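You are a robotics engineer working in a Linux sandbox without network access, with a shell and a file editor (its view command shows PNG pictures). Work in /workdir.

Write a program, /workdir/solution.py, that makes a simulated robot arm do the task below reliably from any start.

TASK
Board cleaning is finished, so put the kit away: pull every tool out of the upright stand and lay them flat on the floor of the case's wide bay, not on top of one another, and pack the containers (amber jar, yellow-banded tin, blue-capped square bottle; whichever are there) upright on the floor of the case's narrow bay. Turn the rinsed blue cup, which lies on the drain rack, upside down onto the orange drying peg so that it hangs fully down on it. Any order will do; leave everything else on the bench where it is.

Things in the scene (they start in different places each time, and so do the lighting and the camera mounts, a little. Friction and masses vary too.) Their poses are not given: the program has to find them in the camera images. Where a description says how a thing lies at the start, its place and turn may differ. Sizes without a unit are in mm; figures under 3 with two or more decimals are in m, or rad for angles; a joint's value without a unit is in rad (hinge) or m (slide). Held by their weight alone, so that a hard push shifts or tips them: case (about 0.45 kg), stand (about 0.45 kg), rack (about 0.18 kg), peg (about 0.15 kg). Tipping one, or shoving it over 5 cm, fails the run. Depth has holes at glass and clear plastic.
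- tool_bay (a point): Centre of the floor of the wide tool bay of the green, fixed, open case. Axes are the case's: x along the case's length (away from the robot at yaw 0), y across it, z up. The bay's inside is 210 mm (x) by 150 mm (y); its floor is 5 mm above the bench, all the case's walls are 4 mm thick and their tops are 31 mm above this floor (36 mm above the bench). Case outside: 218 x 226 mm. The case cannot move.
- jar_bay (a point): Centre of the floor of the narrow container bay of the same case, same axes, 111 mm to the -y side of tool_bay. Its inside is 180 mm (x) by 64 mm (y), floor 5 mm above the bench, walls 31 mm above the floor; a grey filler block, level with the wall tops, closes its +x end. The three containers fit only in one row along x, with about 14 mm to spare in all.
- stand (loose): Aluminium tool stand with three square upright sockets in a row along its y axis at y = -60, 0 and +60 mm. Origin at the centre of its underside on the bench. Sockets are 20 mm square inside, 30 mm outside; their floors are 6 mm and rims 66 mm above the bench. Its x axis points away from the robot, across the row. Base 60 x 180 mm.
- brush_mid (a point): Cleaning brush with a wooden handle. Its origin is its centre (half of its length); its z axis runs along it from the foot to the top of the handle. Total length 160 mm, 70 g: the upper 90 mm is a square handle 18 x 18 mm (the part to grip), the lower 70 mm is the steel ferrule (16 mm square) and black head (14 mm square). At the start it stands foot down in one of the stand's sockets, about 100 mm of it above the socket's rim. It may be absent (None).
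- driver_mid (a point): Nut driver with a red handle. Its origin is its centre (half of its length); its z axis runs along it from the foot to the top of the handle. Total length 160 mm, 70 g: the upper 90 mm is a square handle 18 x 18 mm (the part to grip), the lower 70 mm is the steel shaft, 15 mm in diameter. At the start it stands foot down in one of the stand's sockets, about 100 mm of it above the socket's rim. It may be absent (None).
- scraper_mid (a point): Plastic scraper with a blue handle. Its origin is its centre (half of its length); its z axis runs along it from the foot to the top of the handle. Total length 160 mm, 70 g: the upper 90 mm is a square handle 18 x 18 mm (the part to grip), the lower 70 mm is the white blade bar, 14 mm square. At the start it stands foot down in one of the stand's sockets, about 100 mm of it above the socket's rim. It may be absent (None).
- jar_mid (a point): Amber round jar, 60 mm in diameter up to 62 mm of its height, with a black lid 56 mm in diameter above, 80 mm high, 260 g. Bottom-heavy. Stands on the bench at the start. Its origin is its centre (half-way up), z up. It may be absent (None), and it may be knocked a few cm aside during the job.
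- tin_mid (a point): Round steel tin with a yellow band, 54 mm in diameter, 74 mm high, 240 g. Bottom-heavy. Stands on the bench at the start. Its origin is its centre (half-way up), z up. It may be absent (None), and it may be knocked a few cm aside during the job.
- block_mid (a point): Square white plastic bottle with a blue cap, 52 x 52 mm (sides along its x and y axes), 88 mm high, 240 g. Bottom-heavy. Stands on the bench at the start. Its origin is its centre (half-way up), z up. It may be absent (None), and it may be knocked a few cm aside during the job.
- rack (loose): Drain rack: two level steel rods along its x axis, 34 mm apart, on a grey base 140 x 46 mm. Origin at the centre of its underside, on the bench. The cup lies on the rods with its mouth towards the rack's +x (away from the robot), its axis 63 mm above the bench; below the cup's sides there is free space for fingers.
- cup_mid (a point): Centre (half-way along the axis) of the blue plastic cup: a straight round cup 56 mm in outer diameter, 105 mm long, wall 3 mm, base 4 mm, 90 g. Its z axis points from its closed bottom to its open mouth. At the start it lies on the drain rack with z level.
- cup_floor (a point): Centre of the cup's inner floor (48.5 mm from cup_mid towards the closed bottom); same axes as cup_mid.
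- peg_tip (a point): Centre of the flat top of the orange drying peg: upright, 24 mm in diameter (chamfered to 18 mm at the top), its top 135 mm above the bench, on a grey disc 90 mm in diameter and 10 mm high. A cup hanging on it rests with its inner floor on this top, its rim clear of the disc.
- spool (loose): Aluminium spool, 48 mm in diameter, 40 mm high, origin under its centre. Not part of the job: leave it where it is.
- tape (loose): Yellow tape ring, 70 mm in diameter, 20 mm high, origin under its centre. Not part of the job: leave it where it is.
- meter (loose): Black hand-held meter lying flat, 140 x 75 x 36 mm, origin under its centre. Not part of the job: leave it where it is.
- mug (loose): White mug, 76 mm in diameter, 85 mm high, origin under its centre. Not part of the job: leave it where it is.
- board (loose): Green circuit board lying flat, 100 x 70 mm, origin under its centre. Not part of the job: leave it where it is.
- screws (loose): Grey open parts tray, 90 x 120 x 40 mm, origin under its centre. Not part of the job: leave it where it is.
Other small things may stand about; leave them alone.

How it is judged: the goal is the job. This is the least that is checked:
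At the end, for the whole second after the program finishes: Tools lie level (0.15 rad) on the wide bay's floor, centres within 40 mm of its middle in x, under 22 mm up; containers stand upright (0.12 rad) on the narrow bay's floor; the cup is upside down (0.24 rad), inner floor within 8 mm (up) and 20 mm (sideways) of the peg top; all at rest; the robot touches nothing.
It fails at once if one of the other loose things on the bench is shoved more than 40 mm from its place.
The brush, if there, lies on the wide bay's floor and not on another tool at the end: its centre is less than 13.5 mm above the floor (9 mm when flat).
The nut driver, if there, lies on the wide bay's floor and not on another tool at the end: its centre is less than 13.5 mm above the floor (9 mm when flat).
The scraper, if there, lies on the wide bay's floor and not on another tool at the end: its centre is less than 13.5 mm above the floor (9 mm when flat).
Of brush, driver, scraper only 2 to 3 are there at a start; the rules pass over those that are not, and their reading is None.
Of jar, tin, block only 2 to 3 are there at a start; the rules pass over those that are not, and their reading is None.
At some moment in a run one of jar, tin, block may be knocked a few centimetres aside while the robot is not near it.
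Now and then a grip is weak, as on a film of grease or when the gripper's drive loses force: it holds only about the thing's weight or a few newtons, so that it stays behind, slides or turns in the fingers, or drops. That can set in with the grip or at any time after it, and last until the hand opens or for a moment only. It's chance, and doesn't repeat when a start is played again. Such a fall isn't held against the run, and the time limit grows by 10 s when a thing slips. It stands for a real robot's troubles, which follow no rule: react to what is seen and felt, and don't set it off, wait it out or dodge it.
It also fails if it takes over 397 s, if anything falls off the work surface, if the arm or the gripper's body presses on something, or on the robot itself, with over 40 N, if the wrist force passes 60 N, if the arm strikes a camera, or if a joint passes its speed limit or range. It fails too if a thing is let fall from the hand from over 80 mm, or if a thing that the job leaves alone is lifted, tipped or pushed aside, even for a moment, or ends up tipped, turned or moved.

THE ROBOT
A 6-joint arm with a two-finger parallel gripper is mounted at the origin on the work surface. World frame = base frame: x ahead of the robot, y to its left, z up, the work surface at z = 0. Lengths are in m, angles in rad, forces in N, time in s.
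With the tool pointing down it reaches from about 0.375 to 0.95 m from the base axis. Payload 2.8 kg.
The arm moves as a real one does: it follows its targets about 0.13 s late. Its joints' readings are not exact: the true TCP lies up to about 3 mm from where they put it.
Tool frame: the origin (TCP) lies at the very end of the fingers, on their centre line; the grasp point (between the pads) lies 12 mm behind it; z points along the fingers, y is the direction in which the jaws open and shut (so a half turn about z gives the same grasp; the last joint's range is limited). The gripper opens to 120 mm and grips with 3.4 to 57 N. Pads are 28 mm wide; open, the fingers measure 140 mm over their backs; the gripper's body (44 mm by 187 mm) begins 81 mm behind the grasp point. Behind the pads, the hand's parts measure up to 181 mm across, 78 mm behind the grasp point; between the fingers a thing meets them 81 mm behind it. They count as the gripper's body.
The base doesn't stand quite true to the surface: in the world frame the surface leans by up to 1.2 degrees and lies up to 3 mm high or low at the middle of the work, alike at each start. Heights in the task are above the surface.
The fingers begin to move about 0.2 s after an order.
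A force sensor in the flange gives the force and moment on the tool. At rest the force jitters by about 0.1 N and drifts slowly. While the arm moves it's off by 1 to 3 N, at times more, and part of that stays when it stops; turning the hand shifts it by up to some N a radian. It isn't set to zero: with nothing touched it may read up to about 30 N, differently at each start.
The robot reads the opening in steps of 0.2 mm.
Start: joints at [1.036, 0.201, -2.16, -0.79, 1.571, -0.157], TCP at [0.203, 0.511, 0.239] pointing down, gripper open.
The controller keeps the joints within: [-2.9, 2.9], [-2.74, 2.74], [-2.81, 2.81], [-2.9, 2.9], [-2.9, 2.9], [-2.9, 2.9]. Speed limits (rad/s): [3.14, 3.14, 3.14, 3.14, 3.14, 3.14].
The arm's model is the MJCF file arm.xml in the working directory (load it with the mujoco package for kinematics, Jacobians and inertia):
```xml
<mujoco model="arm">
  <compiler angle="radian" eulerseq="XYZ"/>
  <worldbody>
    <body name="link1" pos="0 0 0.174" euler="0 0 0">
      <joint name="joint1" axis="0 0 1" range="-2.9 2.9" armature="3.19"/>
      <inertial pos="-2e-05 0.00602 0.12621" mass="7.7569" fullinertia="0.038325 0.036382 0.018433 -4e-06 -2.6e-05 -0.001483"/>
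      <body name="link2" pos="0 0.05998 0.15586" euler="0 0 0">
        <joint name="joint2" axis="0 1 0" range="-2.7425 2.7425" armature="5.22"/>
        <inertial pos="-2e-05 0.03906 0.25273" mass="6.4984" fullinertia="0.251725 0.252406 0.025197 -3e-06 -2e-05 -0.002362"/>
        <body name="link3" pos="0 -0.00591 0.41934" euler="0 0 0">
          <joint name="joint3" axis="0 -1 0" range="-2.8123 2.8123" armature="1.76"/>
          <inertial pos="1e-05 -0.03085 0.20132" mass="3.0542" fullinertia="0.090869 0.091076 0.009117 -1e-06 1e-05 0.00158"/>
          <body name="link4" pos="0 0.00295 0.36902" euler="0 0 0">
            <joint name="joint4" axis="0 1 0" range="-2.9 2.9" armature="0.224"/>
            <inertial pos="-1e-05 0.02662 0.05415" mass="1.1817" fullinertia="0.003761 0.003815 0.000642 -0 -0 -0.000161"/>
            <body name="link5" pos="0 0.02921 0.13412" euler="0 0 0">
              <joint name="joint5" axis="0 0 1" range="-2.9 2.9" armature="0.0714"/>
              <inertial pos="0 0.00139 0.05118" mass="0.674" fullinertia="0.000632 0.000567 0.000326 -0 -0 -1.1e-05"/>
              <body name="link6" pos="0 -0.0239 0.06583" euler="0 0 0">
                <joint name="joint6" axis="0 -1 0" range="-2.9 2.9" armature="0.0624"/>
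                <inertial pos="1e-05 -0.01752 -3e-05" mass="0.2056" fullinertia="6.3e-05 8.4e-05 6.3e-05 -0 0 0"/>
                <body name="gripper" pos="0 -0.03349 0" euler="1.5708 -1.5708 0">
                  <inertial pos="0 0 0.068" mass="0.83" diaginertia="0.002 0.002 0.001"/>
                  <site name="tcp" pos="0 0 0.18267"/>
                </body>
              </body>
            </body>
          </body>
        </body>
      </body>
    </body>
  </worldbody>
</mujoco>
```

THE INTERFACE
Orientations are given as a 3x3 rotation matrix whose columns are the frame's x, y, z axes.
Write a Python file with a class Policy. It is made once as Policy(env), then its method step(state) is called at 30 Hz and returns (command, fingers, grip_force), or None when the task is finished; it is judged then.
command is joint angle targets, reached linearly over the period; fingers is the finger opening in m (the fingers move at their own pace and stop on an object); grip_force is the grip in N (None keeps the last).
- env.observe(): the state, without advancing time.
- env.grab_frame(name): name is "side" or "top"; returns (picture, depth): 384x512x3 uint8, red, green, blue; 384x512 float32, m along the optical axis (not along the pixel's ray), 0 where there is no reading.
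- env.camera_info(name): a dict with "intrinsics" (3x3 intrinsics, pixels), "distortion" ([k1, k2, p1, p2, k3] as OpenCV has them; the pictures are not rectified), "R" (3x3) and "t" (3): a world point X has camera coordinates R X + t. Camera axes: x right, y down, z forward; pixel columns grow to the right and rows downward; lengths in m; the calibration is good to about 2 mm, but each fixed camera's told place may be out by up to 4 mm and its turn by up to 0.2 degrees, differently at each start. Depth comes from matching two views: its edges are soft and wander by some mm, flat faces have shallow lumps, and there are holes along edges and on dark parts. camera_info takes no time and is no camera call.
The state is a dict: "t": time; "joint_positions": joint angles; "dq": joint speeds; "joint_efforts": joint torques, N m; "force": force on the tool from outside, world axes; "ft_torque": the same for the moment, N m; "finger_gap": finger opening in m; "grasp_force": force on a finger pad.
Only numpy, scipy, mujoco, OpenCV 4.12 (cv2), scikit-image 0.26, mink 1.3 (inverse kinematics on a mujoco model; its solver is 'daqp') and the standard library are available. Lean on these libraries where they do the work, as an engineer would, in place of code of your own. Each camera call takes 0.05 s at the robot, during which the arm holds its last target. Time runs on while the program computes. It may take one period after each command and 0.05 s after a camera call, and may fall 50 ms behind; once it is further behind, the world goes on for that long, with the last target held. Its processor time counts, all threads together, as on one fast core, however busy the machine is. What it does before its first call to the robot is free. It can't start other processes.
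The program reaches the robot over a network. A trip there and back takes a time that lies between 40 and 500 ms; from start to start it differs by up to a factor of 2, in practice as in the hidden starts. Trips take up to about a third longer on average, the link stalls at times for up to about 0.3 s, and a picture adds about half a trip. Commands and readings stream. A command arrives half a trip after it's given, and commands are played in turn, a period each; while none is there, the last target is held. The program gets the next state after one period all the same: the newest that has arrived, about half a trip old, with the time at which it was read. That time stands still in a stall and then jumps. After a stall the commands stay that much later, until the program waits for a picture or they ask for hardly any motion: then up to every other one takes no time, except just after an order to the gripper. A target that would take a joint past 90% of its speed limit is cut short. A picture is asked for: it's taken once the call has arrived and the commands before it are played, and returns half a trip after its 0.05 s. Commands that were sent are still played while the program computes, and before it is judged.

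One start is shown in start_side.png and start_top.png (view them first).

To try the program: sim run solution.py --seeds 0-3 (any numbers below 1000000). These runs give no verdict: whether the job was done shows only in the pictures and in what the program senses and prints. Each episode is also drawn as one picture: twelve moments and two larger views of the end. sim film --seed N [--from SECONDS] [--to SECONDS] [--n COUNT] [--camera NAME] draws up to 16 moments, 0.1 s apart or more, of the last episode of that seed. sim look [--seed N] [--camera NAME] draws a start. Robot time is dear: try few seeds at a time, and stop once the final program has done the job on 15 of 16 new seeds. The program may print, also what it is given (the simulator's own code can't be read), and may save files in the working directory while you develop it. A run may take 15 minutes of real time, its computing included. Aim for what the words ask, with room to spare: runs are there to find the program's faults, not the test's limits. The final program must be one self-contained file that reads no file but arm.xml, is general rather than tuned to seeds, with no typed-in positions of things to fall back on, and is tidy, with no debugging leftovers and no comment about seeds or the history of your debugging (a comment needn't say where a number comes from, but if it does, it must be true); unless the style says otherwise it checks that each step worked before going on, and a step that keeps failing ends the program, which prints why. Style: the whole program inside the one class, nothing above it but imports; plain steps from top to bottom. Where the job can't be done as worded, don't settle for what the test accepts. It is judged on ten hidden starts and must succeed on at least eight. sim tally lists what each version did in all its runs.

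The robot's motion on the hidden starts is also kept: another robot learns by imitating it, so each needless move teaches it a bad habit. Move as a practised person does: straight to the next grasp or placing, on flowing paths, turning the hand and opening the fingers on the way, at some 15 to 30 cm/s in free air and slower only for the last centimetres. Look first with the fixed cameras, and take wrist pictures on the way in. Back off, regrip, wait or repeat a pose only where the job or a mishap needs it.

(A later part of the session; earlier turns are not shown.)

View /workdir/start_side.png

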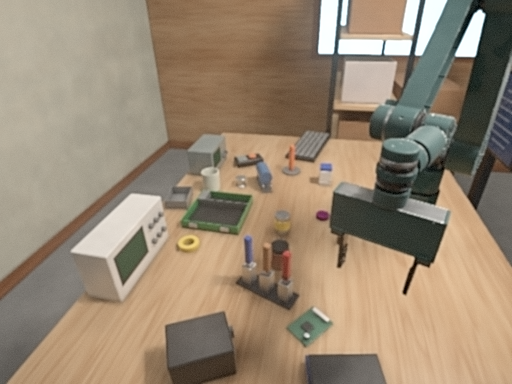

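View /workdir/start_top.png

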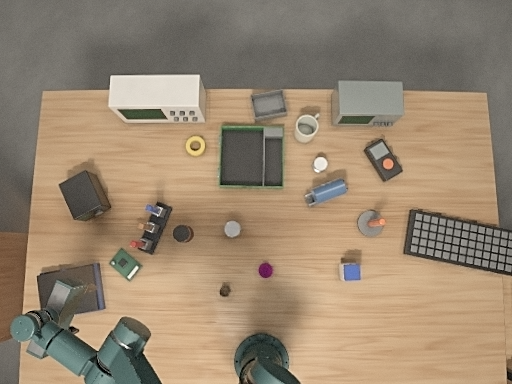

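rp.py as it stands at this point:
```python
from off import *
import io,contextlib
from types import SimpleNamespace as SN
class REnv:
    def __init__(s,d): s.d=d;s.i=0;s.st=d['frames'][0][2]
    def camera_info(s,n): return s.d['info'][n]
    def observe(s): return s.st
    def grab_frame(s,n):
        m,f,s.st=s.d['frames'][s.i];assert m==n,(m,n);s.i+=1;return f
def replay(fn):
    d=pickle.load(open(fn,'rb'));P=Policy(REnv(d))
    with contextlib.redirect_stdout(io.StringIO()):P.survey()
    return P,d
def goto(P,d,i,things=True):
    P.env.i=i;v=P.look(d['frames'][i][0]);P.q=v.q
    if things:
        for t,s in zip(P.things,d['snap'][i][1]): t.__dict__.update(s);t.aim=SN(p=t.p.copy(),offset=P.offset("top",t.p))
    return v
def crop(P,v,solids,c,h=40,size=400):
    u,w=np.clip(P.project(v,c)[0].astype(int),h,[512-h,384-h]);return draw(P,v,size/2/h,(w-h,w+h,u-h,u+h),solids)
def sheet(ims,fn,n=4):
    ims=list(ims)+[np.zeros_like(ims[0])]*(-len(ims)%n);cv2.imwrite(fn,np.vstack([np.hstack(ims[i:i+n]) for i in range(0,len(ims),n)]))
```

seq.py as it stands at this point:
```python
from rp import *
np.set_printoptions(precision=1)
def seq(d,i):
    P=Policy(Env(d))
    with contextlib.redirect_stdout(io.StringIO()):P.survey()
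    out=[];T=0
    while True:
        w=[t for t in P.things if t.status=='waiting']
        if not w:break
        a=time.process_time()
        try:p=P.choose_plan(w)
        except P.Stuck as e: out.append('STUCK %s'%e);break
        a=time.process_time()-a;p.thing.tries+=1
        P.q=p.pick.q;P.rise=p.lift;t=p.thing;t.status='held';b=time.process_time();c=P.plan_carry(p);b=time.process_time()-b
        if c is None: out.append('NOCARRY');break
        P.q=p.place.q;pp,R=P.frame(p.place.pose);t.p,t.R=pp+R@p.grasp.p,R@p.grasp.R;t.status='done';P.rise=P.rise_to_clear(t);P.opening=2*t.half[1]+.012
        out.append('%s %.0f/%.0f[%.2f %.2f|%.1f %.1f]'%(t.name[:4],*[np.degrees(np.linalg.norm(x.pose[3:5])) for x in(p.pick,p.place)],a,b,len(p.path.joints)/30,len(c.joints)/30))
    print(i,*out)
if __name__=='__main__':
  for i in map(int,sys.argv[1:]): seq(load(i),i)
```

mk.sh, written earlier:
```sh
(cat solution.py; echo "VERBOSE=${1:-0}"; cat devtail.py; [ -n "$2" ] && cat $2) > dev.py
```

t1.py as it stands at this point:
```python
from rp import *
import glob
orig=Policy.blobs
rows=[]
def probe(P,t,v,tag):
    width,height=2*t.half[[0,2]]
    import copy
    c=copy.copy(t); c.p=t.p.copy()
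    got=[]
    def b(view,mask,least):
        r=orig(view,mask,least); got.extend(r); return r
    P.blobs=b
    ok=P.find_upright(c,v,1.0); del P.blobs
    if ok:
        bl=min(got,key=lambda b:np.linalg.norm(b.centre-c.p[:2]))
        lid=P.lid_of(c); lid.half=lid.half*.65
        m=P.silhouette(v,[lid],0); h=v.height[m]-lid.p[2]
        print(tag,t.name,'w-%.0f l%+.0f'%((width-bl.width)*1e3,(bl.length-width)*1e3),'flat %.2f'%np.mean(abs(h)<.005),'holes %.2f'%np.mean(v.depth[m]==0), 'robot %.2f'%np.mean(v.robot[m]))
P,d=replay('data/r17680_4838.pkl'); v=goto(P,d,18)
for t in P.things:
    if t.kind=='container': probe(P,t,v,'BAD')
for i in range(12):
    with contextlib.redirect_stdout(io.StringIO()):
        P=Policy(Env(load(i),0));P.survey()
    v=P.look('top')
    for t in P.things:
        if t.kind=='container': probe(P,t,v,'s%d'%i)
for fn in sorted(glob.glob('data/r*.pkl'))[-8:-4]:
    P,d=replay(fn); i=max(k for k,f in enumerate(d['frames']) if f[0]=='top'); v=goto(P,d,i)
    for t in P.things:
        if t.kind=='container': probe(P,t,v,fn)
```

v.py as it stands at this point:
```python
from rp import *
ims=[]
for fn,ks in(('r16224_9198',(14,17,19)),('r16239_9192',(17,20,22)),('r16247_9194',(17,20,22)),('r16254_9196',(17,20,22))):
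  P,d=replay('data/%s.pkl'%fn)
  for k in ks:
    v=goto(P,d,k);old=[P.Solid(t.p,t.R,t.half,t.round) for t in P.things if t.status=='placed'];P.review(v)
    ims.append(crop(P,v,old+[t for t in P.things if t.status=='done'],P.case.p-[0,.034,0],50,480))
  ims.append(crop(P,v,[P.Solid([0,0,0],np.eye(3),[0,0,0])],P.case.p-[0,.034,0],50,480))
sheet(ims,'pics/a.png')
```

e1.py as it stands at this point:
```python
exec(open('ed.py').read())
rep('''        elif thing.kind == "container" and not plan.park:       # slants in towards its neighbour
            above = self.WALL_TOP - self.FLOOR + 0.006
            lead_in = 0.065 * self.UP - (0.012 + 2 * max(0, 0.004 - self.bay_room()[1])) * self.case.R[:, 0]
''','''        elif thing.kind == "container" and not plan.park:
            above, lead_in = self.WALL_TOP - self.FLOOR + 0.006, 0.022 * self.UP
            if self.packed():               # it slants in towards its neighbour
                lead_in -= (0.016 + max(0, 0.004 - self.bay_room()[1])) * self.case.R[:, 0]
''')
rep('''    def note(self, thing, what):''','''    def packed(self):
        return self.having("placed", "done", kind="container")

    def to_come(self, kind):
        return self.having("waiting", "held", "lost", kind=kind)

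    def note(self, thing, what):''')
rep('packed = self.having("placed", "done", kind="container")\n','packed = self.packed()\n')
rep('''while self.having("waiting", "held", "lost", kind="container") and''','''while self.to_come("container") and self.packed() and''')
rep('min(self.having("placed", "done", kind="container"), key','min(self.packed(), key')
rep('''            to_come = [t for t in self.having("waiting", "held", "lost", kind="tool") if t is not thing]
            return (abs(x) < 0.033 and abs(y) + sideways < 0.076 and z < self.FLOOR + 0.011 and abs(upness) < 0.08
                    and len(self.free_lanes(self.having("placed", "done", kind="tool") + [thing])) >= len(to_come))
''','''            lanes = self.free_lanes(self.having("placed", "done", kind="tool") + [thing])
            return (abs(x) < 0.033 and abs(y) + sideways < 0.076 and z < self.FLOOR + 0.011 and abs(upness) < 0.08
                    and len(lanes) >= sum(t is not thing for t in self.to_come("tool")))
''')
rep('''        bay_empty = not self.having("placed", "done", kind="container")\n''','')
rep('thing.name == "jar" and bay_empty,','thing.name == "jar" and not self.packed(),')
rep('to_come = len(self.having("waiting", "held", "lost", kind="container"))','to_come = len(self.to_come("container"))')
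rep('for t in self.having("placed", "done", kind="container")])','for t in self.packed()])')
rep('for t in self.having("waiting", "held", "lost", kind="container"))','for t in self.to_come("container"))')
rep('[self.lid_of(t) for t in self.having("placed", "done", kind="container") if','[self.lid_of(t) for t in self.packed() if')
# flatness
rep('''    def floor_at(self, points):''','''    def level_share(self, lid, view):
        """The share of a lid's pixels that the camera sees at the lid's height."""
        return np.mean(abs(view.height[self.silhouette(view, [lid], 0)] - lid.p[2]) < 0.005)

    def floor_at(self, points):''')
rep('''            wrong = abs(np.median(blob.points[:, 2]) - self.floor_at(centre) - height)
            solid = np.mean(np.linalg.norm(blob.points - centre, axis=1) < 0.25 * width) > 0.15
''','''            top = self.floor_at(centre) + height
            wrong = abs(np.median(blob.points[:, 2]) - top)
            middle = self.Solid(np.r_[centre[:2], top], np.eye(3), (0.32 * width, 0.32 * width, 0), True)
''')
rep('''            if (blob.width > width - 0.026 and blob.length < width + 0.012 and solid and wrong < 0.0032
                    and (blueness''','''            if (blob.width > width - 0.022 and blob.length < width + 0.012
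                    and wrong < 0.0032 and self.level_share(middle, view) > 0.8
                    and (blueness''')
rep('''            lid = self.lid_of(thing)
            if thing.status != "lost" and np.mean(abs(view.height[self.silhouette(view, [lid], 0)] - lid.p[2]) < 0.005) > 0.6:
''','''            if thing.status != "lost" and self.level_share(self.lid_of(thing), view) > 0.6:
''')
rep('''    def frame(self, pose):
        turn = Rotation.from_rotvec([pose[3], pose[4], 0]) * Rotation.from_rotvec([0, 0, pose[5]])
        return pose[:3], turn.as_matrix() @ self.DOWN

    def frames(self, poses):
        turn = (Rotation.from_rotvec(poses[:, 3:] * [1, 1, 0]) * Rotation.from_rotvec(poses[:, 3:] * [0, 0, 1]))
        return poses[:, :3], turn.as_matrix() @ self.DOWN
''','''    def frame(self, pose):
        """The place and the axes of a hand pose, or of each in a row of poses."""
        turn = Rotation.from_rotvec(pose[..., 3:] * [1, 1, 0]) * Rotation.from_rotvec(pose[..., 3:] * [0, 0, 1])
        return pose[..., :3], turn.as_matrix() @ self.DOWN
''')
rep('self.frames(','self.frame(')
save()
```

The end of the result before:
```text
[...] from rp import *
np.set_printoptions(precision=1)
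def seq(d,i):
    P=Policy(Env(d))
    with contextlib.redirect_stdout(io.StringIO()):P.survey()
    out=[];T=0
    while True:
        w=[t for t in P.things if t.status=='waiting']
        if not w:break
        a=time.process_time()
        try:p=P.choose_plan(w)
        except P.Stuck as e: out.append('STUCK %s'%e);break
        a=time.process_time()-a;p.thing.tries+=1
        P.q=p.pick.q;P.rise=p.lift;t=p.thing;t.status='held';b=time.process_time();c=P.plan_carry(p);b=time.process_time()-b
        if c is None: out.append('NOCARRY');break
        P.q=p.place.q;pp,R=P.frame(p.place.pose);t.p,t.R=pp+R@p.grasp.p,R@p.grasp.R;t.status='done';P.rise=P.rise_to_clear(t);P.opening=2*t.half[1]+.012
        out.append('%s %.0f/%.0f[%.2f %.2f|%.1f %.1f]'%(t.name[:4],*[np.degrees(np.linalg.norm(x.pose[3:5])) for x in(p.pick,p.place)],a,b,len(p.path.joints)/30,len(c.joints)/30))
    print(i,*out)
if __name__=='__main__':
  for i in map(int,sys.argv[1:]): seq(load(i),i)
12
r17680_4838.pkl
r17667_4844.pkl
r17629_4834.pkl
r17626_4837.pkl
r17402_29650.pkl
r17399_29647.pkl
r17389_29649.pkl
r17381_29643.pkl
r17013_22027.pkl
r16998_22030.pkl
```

```bash
cd /workdir && export OMP_NUM_THREADS=1 && cat > t2.py <<'E'
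from rp import *
P,d=replay('data/r17680_4838.pkl'); v=goto(P,d,18)
t=[t for t in P.things if t.name=='bottle'][0]
o=P.level_share
def ls(l,v):
    r=o(l,v);print(l.p,l.half,r);return r
P.level_share=ls
print(P.find_upright(t,v,1.0),t.p)
u,w=P.project(v,P.lid_of(t).p)[0].astype(int)
np.set_printoptions(linewidth=250)
print((v.height[w-18:w+19:2,u-18:u+19:2]*1e3).round().astype(int))
cv2.imwrite('pics/a.png',crop(P,v,[t],t.p,50,600))
E
python t2.py; python seq.py 0 1 2 3 4 5 6 7 8 9 10 11
```

View /workdir/pics/a.png

```text
[ 0.6552 -0.1837  0.093 ] [0.0166 0.0166 0.    ] 0.8494623655913979
True [ 0.6497 -0.1889  0.049 ]
[[18  8  9  8 19 20 28 26 32 27  0 -2 -1  2  1  1  0  2  2]
 [ 8  3  3  3  4  8  8 10 16 18  2 -1  0  1  0 -2 -1  1  2]
 [ 6  3  6  2  3  1  0  3  8 17 -1 -1  0  2  1 -2 -2 -2  0]
 [10  3  7  5  4  3  2  6 21 29 12  1  1  0 -2 -1  0  0 -1]
 [27 33 47 42 67 48 63 84 86 89 78 13  3  1 -1  0  0  1  0]
 [47 53 61 63 70 76 81 87 92 95 96 77 48  4 -2 -1 -1  0  0]
 [48 56 61 65 75 79 84 89 93 99 98 89 71 12  0 -1 -2 -2 -2]
 [49 55 63 67 75 79 84 88 92 98 97 88 71 15 -1  0 -2 -2 -2]
 [49 55 63 67 77 80 84 89 94 97 96 86 73 17 -2 -3 -2 -3 -2]
 [54 58 65 69 75 82 89 93 96 98 95 84 68 16 -3 -2 -2 -2  0]
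 [54 57 64 72 76 83 88 95 96 97 91 83 61 12  0 -4 -5 -1  4]
 [51 58 62 64 73 75 85 88 93 90 88 81 58  4 -3 -2 -3  0 15]
 [34 34 38 42 50 52 56 62 65 73 76 73 54  3 -2 -2 -2  3 31]
 [ 7 12 14 14 16 15 17 25 35 53 58 61 12  1 -2 -2 -3 14 33]
 [ 2  5  5  7  7  8  8 12 22  7  1  1  0  0 -1 -1  4 27 30]
 [ 4  5  5  6  7  7  8 12 20  3 -1  0 -2 -1 -2  0 19 34 22]
 [ 6  3  5  3  5  8  6 16 26 11  0  1  1 -1  0  6 33 31 10]
 [ 4  5  6  3  3  6  9 14 25 10  0 -1 -1 -1  2 17 34 16  9]
 [ 4  8  6  7  2  3  6 10 25  3  0 -2 -2  0 10 33 31  8  6]]
0 tool 55/35[0.34 0.13|3.7 3.8] tool 55/35[0.28 0.11|3.1 3.6] cup 33/57[0.29 0.07|2.7 3.5] bott 0/0[0.09 0.04|4.2 2.6] jar 0/0[0.12 0.04|2.7 2.6]
1 tool 55/35[0.28 0.14|2.5 4.3] tool 45/45[0.18 0.05|2.8 3.7] cup 33/57[0.21 0.07|3.1 3.4] bott 0/0[0.08 0.05|2.6 3.2] tin 0/0[0.10 0.04|2.5 2.3] jar 0/0[0.11 0.05|2.9 2.8]
2 tool 55/35[0.31 0.14|2.8 4.2] tool 45/45[0.24 0.08|2.6 3.5] tool 65/25[0.23 0.07|3.0 3.8] cup 33/57[0.26 0.09|2.5 3.3] bott 0/0[0.15 0.08|4.6 4.1] jar 0/0[0.16 0.07|3.5 3.4]
3 tool 55/35[0.34 0.15|2.6 4.5] tool 55/35[0.23 0.09|3.3 3.8] tool 45/45[0.20 0.08|3.0 3.8] cup 33/57[0.31 0.09|3.1 3.4] tin 0/0[0.14 0.07|3.8 3.0] jar 0/0[0.12 0.04|2.5 2.4] bott 0/0[0.17 0.13|3.5 3.7]
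4 tool 65/25[0.26 0.14|2.3 4.3] tool 55/35[0.20 0.07|3.4 3.9] tool 55/35[0.17 0.06|3.5 4.1] cup 33/57[0.19 0.06|2.7 3.3] tin 0/0[0.10 0.04|3.0 2.5] bott 0/0[0.14 0.08|3.9 3.9]
5 tool 55/35[0.23 0.06|2.9 3.6] tool 55/35[0.21 0.06|3.2 3.7] cup 21/69[0.16 0.07|2.9 3.2] tin 0/0[0.13 0.05|4.2 3.5] bott 0/0[0.11 0.07|3.5 3.5]
6 tool 65/25[0.33 0.17|2.7 4.6] tool 55/35[0.28 0.07|3.0 3.8] tool 65/25[0.29 0.06|3.0 3.9] cup 33/57[0.25 0.07|2.9 3.6] bott 0/0[0.17 0.13|3.1 3.9] jar 0/0[0.12 0.05|3.5 3.4] tin 0/0[0.11 0.06|3.7 3.7]
7 tool 55/35[0.28 0.13|2.7 4.5] tool 55/35[0.17 0.09|3.0 3.7] tool 65/25[0.17 0.05|2.9 3.8] cup 33/57[0.18 0.07|2.7 3.4] bott 0/0[0.09 0.06|4.7 2.9] jar 0/0[0.11 0.04|2.9 2.7] tin 0/0[0.11 0.05|3.4 3.4]
8 tool 55/35[0.25 0.12|2.7 4.2] tool 55/35[0.18 0.08|2.6 3.5] tool 65/25[0.15 0.05|2.8 3.6] cup 33/57[0.26 0.07|2.9 3.4] bott 0/0[0.08 0.05|3.4 3.2] jar 0/0[0.13 0.08|4.0 3.9]
9 tool 55/35[0.30 0.14|3.7 4.3] tool 55/35[0.21 0.07|3.3 3.7] tool 65/25[0.24 0.05|4.1 3.9] cup 33/57[0.24 0.07|2.7 3.2] bott 0/0[0.10 0.05|4.1 2.9] tin 0/0[0.13 0.05|3.8 3.7]
10 tool 55/35[0.22 0.07|2.7 3.5] tool 65/25[0.20 0.04|2.5 3.7] tool 45/45[0.12 0.05|2.9 3.7] cup 33/57[0.26 0.07|3.1 3.5] bott 0/0[0.05 0.03|2.9 2.1] tin 0/0[0.10 0.03|2.7 2.7]
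11 tool 55/35[0.26 0.11|2.9 3.9] tool 55/35[0.25 0.08|3.6 4.1] tool 55/35[0.23 0.08|3.8 4.3] cup 33/57[0.34 0.08|3.0 3.3] jar 0/0[0.55 0.12|5.5 3.4] bott 0/0[0.09 0.05|2.8 2.9]
```

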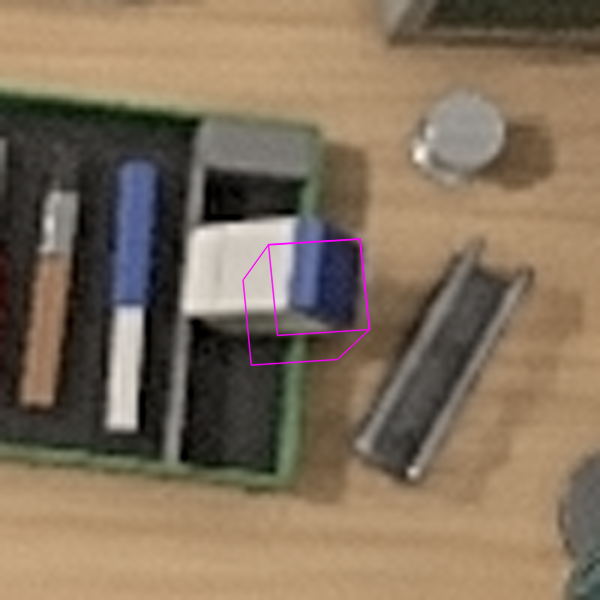

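```bash
cd /workdir && export OMP_NUM_THREADS=1 && cat > t2.py <<'E'
from rp import *
import glob,copy
res=[]
for fn in sorted(glob.glob('data/r*.pkl'),key=lambda f:__import__('os').path.getmtime(f))[-16:]:
    try:P,d=replay(fn)
    except Exception as e: print(fn,e);continue
    for i,f in enumerate(d['frames']):
        if f[0]!='top' or i%2 or i<2: continue
        v=goto(P,d,i)
        for t in P.things:
            if t.kind=='container' and t.status!='held' and P.in_sight(t,v):
                c=copy.copy(t);c.p=t.p.copy();got=[]
                def ls(l,v):
                    h=v.height[P.silhouette(v,[l],0)]-l.p[2];got.append((l.p,np.mean(abs(h)<.005),np.ptp(np.percentile(h,[10,90]))));return 1
                P.level_share=ls
                ok=P.find_upright(c,v,.12); del P.level_share
                if ok:
                    g=min(got,key=lambda g:np.linalg.norm(g[0][:2]-c.p[:2]));res.append((g[1],g[2]*1e3,fn,i,t.name,t.status))
res.sort(key=lambda r:-r[1]);print(len(res))
for r in res[:25]:print('%.2f %.1f'%r[:2],*r[2:])
print(np.percentile([r[1] for r in res],[50,90,95]))
E
python t2.py
```

```text
183
0.85 10.3 data/r17680_4838.pkl 18 bottle lost
0.99 4.2 data/r16998_22030.pkl 8 bottle waiting
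1.00 4.1 data/r16998_22030.pkl 14 bottle waiting
1.00 4.0 data/r17402_29650.pkl 14 jar waiting
1.00 3.9 data/r16998_22030.pkl 6 bottle waiting
1.00 3.9 data/r17389_29649.pkl 12 bottle waiting
1.00 3.9 data/r17626_4837.pkl 12 jar waiting
1.00 3.9 data/r16937_22029.pkl 16 bottle waiting
1.00 3.9 data/r16998_22030.pkl 12 tin waiting
1.00 3.8 data/r17389_29649.pkl 2 bottle waiting
1.00 3.8 data/r17629_4834.pkl 2 jar waiting
1.00 3.7 data/r16989_22031.pkl 6 jar waiting
1.00 3.7 data/r17389_29649.pkl 18 tin waiting
1.00 3.7 data/r16737_15967.pkl 20 bottle waiting
1.00 3.6 data/r17626_4837.pkl 14 jar waiting
1.00 3.6 data/r16757_15970.pkl 8 bottle waiting
1.00 3.6 data/r17629_4834.pkl 8 jar waiting
0.99 3.5 data/r16686_15965.pkl 12 jar waiting
1.00 3.5 data/r17626_4837.pkl 6 tin waiting
1.00 3.5 data/r17381_29643.pkl 8 jar waiting
1.00 3.5 data/r17399_29647.pkl 22 tin waiting
1.00 3.5 data/r16757_15970.pkl 14 bottle waiting
1.00 3.4 data/r17667_4844.pkl 12 bottle waiting
1.00 3.4 data/r17013_22027.pkl 26 bottle lost
1.00 3.4 data/r16757_15970.pkl 6 bottle waiting
[2.777  3.5265 3.8293]
```

```bash
cd /workdir && export OMP_NUM_THREADS=1 && cat > e1.py <<'E'
exec(open('ed.py').read())
rep('''        """The share of a lid's pixels that the camera sees at the lid's height."""
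        return np.mean(abs(view.height[self.silhouette(view, [lid], 0)] - lid.p[2]) < 0.005)
''','''        """The share of a lid's pixels that the camera sees at the lid's height; holes hardly count."""
        pixels = self.silhouette(view, [lid], 0)
        level = abs(view.height[pixels] - lid.p[2]) < 0.005
        return np.average(level, weights=0.1 + (view.depth[pixels] > 0)) if pixels.any() else 0.0
''')
rep('width - 0.022 and','width - 0.026 and')
rep('self.level_share(middle, view) > 0.8','self.level_share(middle, view) > 0.92')
save()
E
python e1.py && python t1.py 2>&1 | cut -c1-12 | tr '\n' ';'; sh mk.sh 0 f3.py; sim run dev.py --seeds 0,1,2,8
```

```text
BAD jar w-13;s0 jar w-12 ;s0 bottle w-;s1 jar w-12 ;s1 tin w-14 ;s1 bottle w-;s2 jar w-10 ;s2 bottle w-;s3 jar w-9 l;s3 tin w-10 ;s3 bottle w-;s4 tin w-11 ;s4 bottle w-;s5 tin w-15 ;s5 bottle w-;s6 jar w-12 ;s6 tin w-8 l;s6 bottle w-;s7 jar w-11 ;s7 tin w-8 l;s7 bottle w-;s8 jar w-10 ;s8 bottle w-;s9 tin w-11 ;s9 bottle w-;s10 tin w-11;s10 bottle w;s11 jar w-12;s11 bottle w;seed 0: ran (86.26 s, 2.5 s of it while the program computed)
  peaks (forces smoothed over 0.04 s; joint_speed as a share of its limit): {'wrist_N': 3.46, 'joint_speed': 0.35}
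  printed:
    JOFF 0.007
    Found: tool 1, tool 2, jar, bottle, cup
     38.3    find 14 cup placed True d [ 0.2 -3.6 -3.1] p [ 565.6 -417.7   84.4] axis [  0.7  -3.3 -99.9]
     40.2 INJECT drop bottle 0.67
    41.4 s, bottle: has slipped out of the fingers
    43.7 s, case: has been shifted
     43.7    find 15 bottle lost True d [-79.    2.6 -60.8] p [546.5  33.8  31. ] axis [-99.6   9.1  -0. ]
     43.7 PLAN bottle 0.15s tilt 0/0 [-0.1  0.7 -2.3 -1.4  1.6 -0. ] [ 0.2  0.7 -2.5 -1.6  1.6  0.2] PARK
     52.8    find 18 bottle lost True d [-1.9 -1.7 -1. ] p [417.9 178.6  26. ] axis [-100.     2.7   -0. ]
     52.8 PLAN bottle 0.15s tilt 0/0 [ 0.2  0.8 -2.5 -1.7  1.6  0.2] [ 0.2  0.8 -2.5 -1.7  1.6  0.2] PARK
     55.4    find 19 jar waiting True d [-65.3   0.3   0. ] p [ 340.7 -176.2   40. ] axis [  0.   0. 100.]
     60.7    find 21 bottle lost True d [ 0.3 -0.6 -1. ] p [420.2 179.3  26. ] axis [-99.8  -5.6   0. ]
     60.7 PLAN bottle 0.12s tilt 0/0 [ 0.2  0.8 -2.5 -1.7  1.6  0.2] [ 0.2  0.8 -2.5 -1.7  1.6  0.2] PARK
     68.7    find 24 bottle lost True d [ 0.5  0.5 -1. ] p [420.6 180.4  26. ] axis [-99.8   6.2  -0. ]
     68.7 PLAN bottle 0.17s tilt 0/0 [ 0.2  0.8 -2.5 -1.7  1.6  0.3] [ 0.2  0.8 -2.5 -1.7  1.6  0.2] PARK
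     76.6    find 27 bottle lost True d [-1.2 -1.4 -1. ] p [418.7 178.7  26. ] axis [-100.     0.8   -0. ]
     76.6 PLAN bottle 0.17s tilt 0/0 [ 0.2  0.8 -2.5 -1.7  1.6  0.2] [ 0.2  0.8 -2.5 -1.7  1.6  0.2] PARK
     84.7    find 30 bottle lost True d [ 0.7  1.5 -1. ] p [420.9 181.4  26. ] axis [-99.8  -6.5   0. ]
     84.7 PLAN bottle 0.13s tilt 0/0 [ 0.2  0.8 -2.5 -1.7  1.6  0.1] [ 0.2  0.8 -2.5 -1.7  1.6  0.2] PARK
    Stopped: the bottle is not in its place after 6 tries
     84.7 END [('tool 1', 'done'), ('tool 2', 'done'), ('jar', 'waiting'), ('bottle', 'waiting'), ('cup', 'done')]
    /workdir/data/r18054_10505.pkl
seed 1: ran (85.28 s, 3.27 s of it while the program computed)
  peaks (forces smoothed over 0.04 s; joint_speed as a share of its limit): {'wrist_N': 3.12, 'joint_speed': 0.55}
  printed:
    JOFF 0.007
    Found: tool 1, tool 2, jar, tin, bottle, cup
     38.9 INJECT drop bottle 0.76
    40.1 s, bottle: has slipped out of the fingers
     42.4    find 15 bottle lost True d [-91.3  -1.8 -58.6] p [563.8  20.2  31. ] axis [-98.6 -16.9   0. ]
     42.4 PLAN bottle 0.15s tilt 0/0 [-0.1  0.7 -2.2 -1.3  1.6 -0.3] [-0.4  0.7 -2.5 -1.6  1.6 -0.4] PARK
     45.3    find 16 cup placed True d [ 1.8 -2.5 -2.8] p [ 516.  -374.3   84.7] axis [ -1.   -4.5 -99.9]
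     49.2    find 17 tin waiting True d [-31.8  61.9   0. ] p [384.9 167.7  37. ] axis [  0.   0. 100.]
     51.4    find 18 bottle lost True d [ 1.  -2.5 -1. ] p [441.2 -82.4  26. ] axis [-100.     1.2   -0. ]
     51.4 PLAN bottle 0.17s tilt 0/0 [-0.4  0.8 -2.5 -1.7  1.6 -0.4] [-0.4  0.8 -2.5 -1.7  1.6 -0.4] PARK
     59.5    find 21 bottle lost True d [-0.7 -1.6 -1. ] p [439.5 -81.7  26. ] axis [-100.     3.1   -0. ]
     59.5 PLAN bottle 0.14s tilt 0/0 [-0.4  0.8 -2.5 -1.7  1.6 -0.4] [-0.4  0.8 -2.5 -1.7  1.6 -0.4] PARK
     67.5    find 24 bottle lost True d [ 0.4 -0.2 -1. ] p [440.4 -80.2  26. ] axis [-100.    -2.9   -0. ]
     67.5 PLAN bottle 0.14s tilt 0/0 [-0.4  0.8 -2.5 -1.7  1.6 -0.4] [-0.4  0.8 -2.5 -1.7  1.6 -0.4] PARK
     75.5    find 27 bottle lost True d [-0.1  0.1 -1. ] p [439.8 -79.9  26. ] axis [-100.    -0.7   -0. ]
     75.5 PLAN bottle 0.19s tilt 0/0 [-0.4  0.8 -2.5 -1.7  1.6 -0.4] [-0.4  0.8 -2.5 -1.7  1.6 -0.4] PARK
     83.6    find 30 bottle lost True d [-1.5 -0.  -1. ] p [438.5 -80.2  26. ] axis [-100.    -1.8   -0. ]
     83.6 PLAN bottle 0.14s tilt 0/0 [-0.4  0.8 -2.5 -1.7  1.6 -0.4] [-0.4  0.8 -2.5 -1.7  1.6 -0.4] PARK
    Stopped: the bottle is not in its place after 6 tries
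     83.6 END [('tool 1', 'done'), ('tool 2', 'done'), ('jar', 'waiting'), ('tin', 'waiting'), ('bottle', 'waiting'), ('cup', 'done')]
    /workdir/data/r18053_10502.pkl
seed 2: ran (93.72 s, 1.95 s of it while the program computed)
  peaks (forces smoothed over 0.04 s; joint_speed as a share of its limit): {'wrist_N': 23.84, 'joint_speed': 0.52}
  printed:
    JOFF 0.007
    Found: tool 1, tool 2, tool 3, jar, bottle, cup
     47.2    find 17 cup placed True d [ 2.1 -5.  -4.5] p [ 534.3 -400.6   83. ] axis [  -2.8   -1.1 -100. ]
     50.1 INJECT drop bottle 0.65
    51.2 s, bottle: has slipped out of the fingers
     53.2    find 18 bottle lost True d [-71.   72.1 -84.7] p [598.3 -52.2  43.6] axis [-1.5 92.7 37.5]
     53.2 PLAN bottle 0.11s tilt 8/60 [-0.2  0.8 -2.1 -1.2  1.4  1.4] [-0.7  0.6 -2.1 -0.4  2.3  0.6] PARK
     60.9    find 20 tool 2 placed True d [  8.6 -11.4   0. ] p [ 670.8 -101.4   14. ] axis [-99.8  -6.3   0. ]
     63.1    find 21 bottle lost True d [-2.   1.1 -1. ] p [458.2 -58.7  44. ] axis [  0.   0. 100.]
     63.1 PLAN bottle 0.07s tilt 0/0 [-0.3  0.6 -2.5 -1.6  1.6 -0.3] [-0.4  0.8 -1.8 -1.   1.6 -0.3] 
     76.6    find 25 bottle placed True d [-17.7   7.4   0. ] p [ 662.  -149.8   49. ] axis [  0.   0. 100.]
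    81.5 s, jar: has landed on the edge of the bay
    84.3 s, jar: has landed on the edge of the bay
    92.2 s, case: has been shifted
     92.2    find 28 jar lost True d [ 5.8  1.  10.6] p [ 601.5 -147.4   45. ] axis [  0.   0. 100.]
    Everything is put away.
     92.2 END [('tool 1', 'done'), ('tool 2', 'done'), ('tool 3', 'done'), ('jar', 'done'), ('bottle', 'done'), ('cup', 'done')]
    /workdir/data/r18073_10506.pkl
seed 8: ran (96.11 s, 2.25 s of it while the program computed)
  peaks (forces smoothed over 0.04 s; joint_speed as a share of its limit): {'wrist_N': 34.84, 'joint_speed': 0.53}
  printed:
    JOFF 0.007
    Found: tool 1, tool 2, tool 3, jar, bottle, cup
     21.6    find 8 bottle waiting True d [10.4 72.3  0. ] p [ 453.2 -294.9   44. ] axis [  0.   0. 100.]
     49.1 INJECT drop bottle 0.61
    50.3 s, bottle: has slipped out of the fingers
     52.7    find 18 bottle lost True d [-12.9  17.1 -58.3] p [693.7 -87.2  53.7] axis [-10.9  61.3  78.3]
     52.7 PLAN bottle 0.14s tilt 38/0 [-0.   1.  -1.8 -1.4  0.9 -1.7] [-0.2  0.6 -2.4 -1.5  1.6 -1.7] PARK
     56.6    find 19 cup placed True d [ 1.1 -0.5 -4.4] p [ 561.8 -391.6   83.1] axis [  -1.2    2.6 -100. ]
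     63.4    find 21 bottle lost True d [-4.2  3.5 -1. ] p [475.6   3.2  44. ] axis [  0.   0. 100.]
     63.4 PLAN bottle 0.07s tilt 0/0 [-0.2  0.6 -2.4 -1.5  1.6 -0.2] [-0.3  0.8 -1.7 -1.   1.6 -0.3] 
     77.7    find 25 bottle placed True d [-4.   0.3  0. ] p [ 709.3 -100.    49. ] axis [  0.   0. 100.]
    83.2 s, jar: has landed on the edge of the bay
    86.0 s, jar: has landed on the edge of the bay
    94.6 s, case: has been shifted
     94.6    find 28 jar lost True d [ 1.6  0.3 11.6] p [638.5 -97.4  45. ] axis [  0.   0. 100.]
    Everything is put away.
     94.6 END [('tool 1', 'done'), ('tool 2', 'done'), ('tool 3', 'done'), ('jar', 'done'), ('bottle', 'done'), ('cup', 'done')]
    /workdir/data/r18078_10504.pkl
seed 0 drawn, picture: /workdir/pics/film_38_0.png
seed 1 drawn, picture: /workdir/pics/film_38_1.png
seed 2 drawn, picture: /workdir/pics/film_38_2.png
seed 8 drawn, picture: /workdir/pics/film_38_8.png
4 run
```

```bash
cd /workdir && export OMP_NUM_THREADS=1 && cat > t2.py <<'E'
from rp import *
np.set_printoptions(precision=1)
P,d=replay('data/r18078_10504.pkl')
L=[l for l in d['log'] if l[0]['t']>80]
f0=np.array(L[0][0]['force'])
for st,q,o,ph in L[::6]:
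    h=P.hand_pose(np.array(st['joint_positions']));c=P.hand_pose(q)
    print('%.1f'%st['t'],ph,(h[:3]-P.case.p)@P.case.R*1e3,'cmdz %.1f'%(c[2]*1e3),np.array(st['force'])-f0,'%.1f %.1f'%(st['finger_gap']*1e3,st['grasp_force']))
P,d=replay('data/r18054_10505.pkl');v=goto(P,d,18)
t=[t for t in P.things if t.name=='bottle'][0];P.find(t,v,.6);t.status='waiting';print(t.p*1e3,t.R)
w,o=P.obstacles(),P.obstacles(without=t)
for g in P.grasps(t,False):
    print([round(P.hand_room(x,g,.084,w),3) for x in P.turns_of(t)],len(P.stations(P.turns_of(t),g,.084,w)),len(P.stations(P.parking(t,False),g,.064,o)))
E
python t2.py
```

```text
80.0 carry [-196.9  180.8  150.9] cmdz 152.2 [0. 0. 0.] 59.6 16.0
80.2 carry [-177.4  133.9  155. ] cmdz 150.1 [-2.   0.3  1.6] 59.6 16.0
80.5 carry [-156.3   80.8  154.3] cmdz 145.7 [-0.9 -0.1  0.2] 59.6 16.0
80.6 carry [-136.9   34.1  152.1] cmdz 137.8 [-2.2  1.6  0.2] 59.6 16.0
80.8 carry [-115.2  -16.   147.4] cmdz 126.7 [-1.1  2.4 -0.2] 59.6 16.0
81.0 carry [-97.6 -54.1 140.8] cmdz 112.2 [-1.2  1.   0.8] 59.6 16.0
81.2 carry [-77.4 -89.7 127.3] cmdz 100.8 [-0.9  2.2  0.6] 59.6 16.0
81.4 carry [-66.6 -99.9 109.9] cmdz 94.1 [-1.3  2.5 -0.7] 59.6 16.0
81.6 carry [ -56.9 -103.1   99.7] cmdz 91.4 [-1.2  3.  -0. ] 59.6 16.0
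81.8 down [ -52.4 -105.    94.1] cmdz 91.1 [-1.5  2.6  0. ] 59.6 16.0
82.0 down [ -49.6 -104.    91.3] cmdz 88.2 [-1.7  2.2  0.3] 59.6 16.0
82.2 down [ -48.8 -103.2   90.8] cmdz 83.0 [-1.5  2.7  0.7] 59.6 16.0
82.4 down [ -48.8 -103.    87.4] cmdz 77.0 [-1.   2.1  0.2] 59.6 16.0
82.6 down [ -47.4 -103.3   83.5] cmdz 71.0 [-1.5  2.4  5.6] 59.6 16.0
82.8 down [ -44.1 -104.7   82.5] cmdz 71.0 [-2.5  1.8 16.4] 59.6 16.1
83.0 down [ -48.5 -103.5   71.1] cmdz 71.0 [-1.1  2.1 -0.5] 59.6 16.0
83.2 down [ -47.9 -103.8   71.5] cmdz 71.9 [-1.8  2.2  0.2] 59.6 16.0
83.4 down [ -47.7 -103.6   71.6] cmdz 78.6 [-1.5  2.4  0.4] 59.6 16.0
83.6 down [ -48.4 -103.5   71.2] cmdz 84.9 [-1.   1.7 -0.3] 59.6 16.0
83.8 down [ -48.7 -103.4   78.6] cmdz 86.3 [-1.6  1.6 -0.2] 59.6 16.0
84.0 down [ -48.6 -102.7   85.1] cmdz 86.3 [-1.9  2.8 -0.1] 59.6 16.0
84.2 down [ -48.8 -102.6   86.2] cmdz 86.3 [-1.4  2.3 -0.5] 59.6 16.0
84.4 down [-51.3 -99.7  85.4] cmdz 86.3 [-1.3  2.8 -0.1] 59.6 16.0
84.6 down [-51.3 -99.6  85.6] cmdz 86.3 [-1.4  2.7  0.3] 59.6 16.0
84.8 down [-51.4 -99.8  85.6] cmdz 84.5 [-1.5  2.8  0.2] 59.6 16.0
85.0 down [ -50.9 -100.1   86.2] cmdz 80.5 [-1.2  2.3  0.4] 59.6 16.0
85.2 down [ -49.5 -100.7   87.4] cmdz 74.3 [-1.7  2.5 -0.1] 59.6 16.0
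85.4 down [ -49.2 -100.8   82.9] cmdz 68.3 [-2.4  2.7  6.6] 59.6 16.0
85.6 down [ -51.8 -100.8   73.5] cmdz 67.3 [-2.1  1.6 -0.9] 59.6 16.0
85.8 down [ -51.8 -100.7   67.2] cmdz 67.3 [-1.9  2.3 -0.2] 59.6 16.0
86.0 down [ -51.4 -100.7   66.9] cmdz 67.7 [-1.3  1.2 -0. ] 59.6 16.0
86.2 down [ -51.4 -100.7   66.9] cmdz 73.0 [-1.8  0.6 -0.4] 59.6 16.0
86.4 down [ -51.3 -100.4   66.9] cmdz 80.9 [-1.6  0.8 -0.6] 59.6 16.0
86.6 down [ -51.4 -100.2   70.4] cmdz 85.1 [-1.5  0.5 -0.6] 59.6 16.0
86.8 down [ -50.7 -100.1   80.5] cmdz 85.5 [-1.4  1.3  0.1] 59.6 16.0
87.0 down [-50.8 -99.7  84.9] cmdz 85.5 [-1.4  1.9 -0.2] 59.6 16.0
87.2 down [-51.  -99.6  85.1] cmdz 85.5 [-1.7  2.3 -0.1] 59.6 16.0
87.5 down [ -50.7 -100.3   86.5] cmdz 85.5 [-1.8  2.4 -0.3] 59.6 16.0
87.7 down [ -52.6 -101.6   85.4] cmdz 85.2 [-1.5  2.3  0.2] 59.6 16.0
87.8 down [ -53.1 -102.2   85.1] cmdz 82.4 [-1.4  2.5  0.1] 59.6 16.0
88.0 down [ -53.1 -102.4   85.2] cmdz 77.5 [-1.9  2.4  0.3] 59.6 16.0
88.2 down [ -51.2 -103.1   86.5] cmdz 71.4 [-1.5  2.1  0.3] 59.6 16.0
88.4 down [ -52.2 -102.8   78.6] cmdz 65.4 [-1.3  2.5  0. ] 59.6 16.0
88.7 down [ -52.7 -102.6   70.9] cmdz 59.4 [-1.2  2.4  0.3] 59.6 16.0
88.8 down [ -52.9 -102.4   64.6] cmdz 53.4 [-1.4  2.1  0.2] 59.6 16.0
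89.0 down [ -53.3 -102.4   58.3] cmdz 47.3 [-1.3  2.3  0.3] 59.6 16.0
89.2 down [ -53.3 -102.5   52.8] cmdz 43.2 [-2.8  2.9  5.4] 59.6 16.0
89.3 down [ -51.8 -103.    52.6] cmdz 42.7 [-3.9  3.4 13.2] 59.6 16.0
89.6 down [ -47.  -103.9   52.3] cmdz 42.7 [-8.2  5.6 34.2] 59.6 16.1
89.8 down [ -46.  -103.9   52.1] cmdz 43.2 [-6.3  6.3 34. ] 59.6 16.1
90.0 down [ -46.  -103.9   52.1] cmdz 49.6 [-7.   6.4 34.8] 59.6 16.1
90.2 down [ -46.  -103.9   52.1] cmdz 52.2 [-7.   6.4 34.6] 59.6 16.1
90.4 release [ -48.  -103.8   52.2] cmdz 52.2 [ 1.2  3.7 14.9] 59.6 16.0
91.1 free [ -52.7 -103.1   51.4] cmdz 50.3 [-0.9  2.7  3.1] 72.0 0.0
91.3 free [ -52.8 -103.1   51.7] cmdz 50.3 [-1.3  2.4  2.2] 72.0 0.0
91.4 free [ -52.8 -103.1   51.7] cmdz 50.3 [-1.7  2.3  2.4] 72.0 0.0
91.7 free [ -52.1 -103.4   52.3] cmdz 50.3 [-1.3  2.6  2.7] 72.0 0.0
91.8 free [ -52.6 -103.2   50.8] cmdz 50.3 [-1.3  2.3  2.8] 72.0 0.0
92.5 free [ -52.7 -103.2   50.2] cmdz 51.0 [-1.2  2.1  2.9] 72.0 0.0
92.7 free [ -52.7 -103.2   50.2] cmdz 62.3 [-1.4  2.4  2.9] 72.0 0.0
92.9 free [ -52.7 -103.2   50.3] cmdz 83.0 [-0.9  2.   2.5] 72.0 0.0
93.1 free [ -52.1 -103.4   60.5] cmdz 107.0 [-1.4  2.2  2.9] 72.0 0.0
93.3 free [ -52.4 -103.4   88.6] cmdz 120.8 [-0.8  2.5  3.1] 72.0 0.0
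93.5 free [ -57.4 -119.8  107.9] cmdz 130.4 [-0.7  3.7  3.7] 72.0 0.0
93.7 free [ -69.5 -166.6  119.9] cmdz 137.3 [-2.4  2.6  3. ] 72.0 0.0
93.9 free [ -81.7 -222.1  129.3] cmdz 140.8 [-1.   2.2  3.2] 72.0 0.0
94.1 free [ -90.2 -263.9  136.8] cmdz 141.0 [-1.9  1.7  2.9] 72.0 0.0
[417.9 178.6  26. ] [[ 0. -0. -1.]
 [-0. -1.  0.]
 [-1.  0. -0.]]
[-1.0, -1.0, np.float64(0.01), -1.0] 0 5
[np.float64(0.01), -1.0, -1.0, -1.0] 0 6
[-1.0, -1.0, np.float64(0.01), -1.0] 0 4
[np.float64(0.01), -1.0, -1.0, -1.0] 0 6
[-1.0, -1.0, np.float64(0.01), -1.0] 0 7
[np.float64(0.01), -1.0, -1.0, -1.0] 0 7
```

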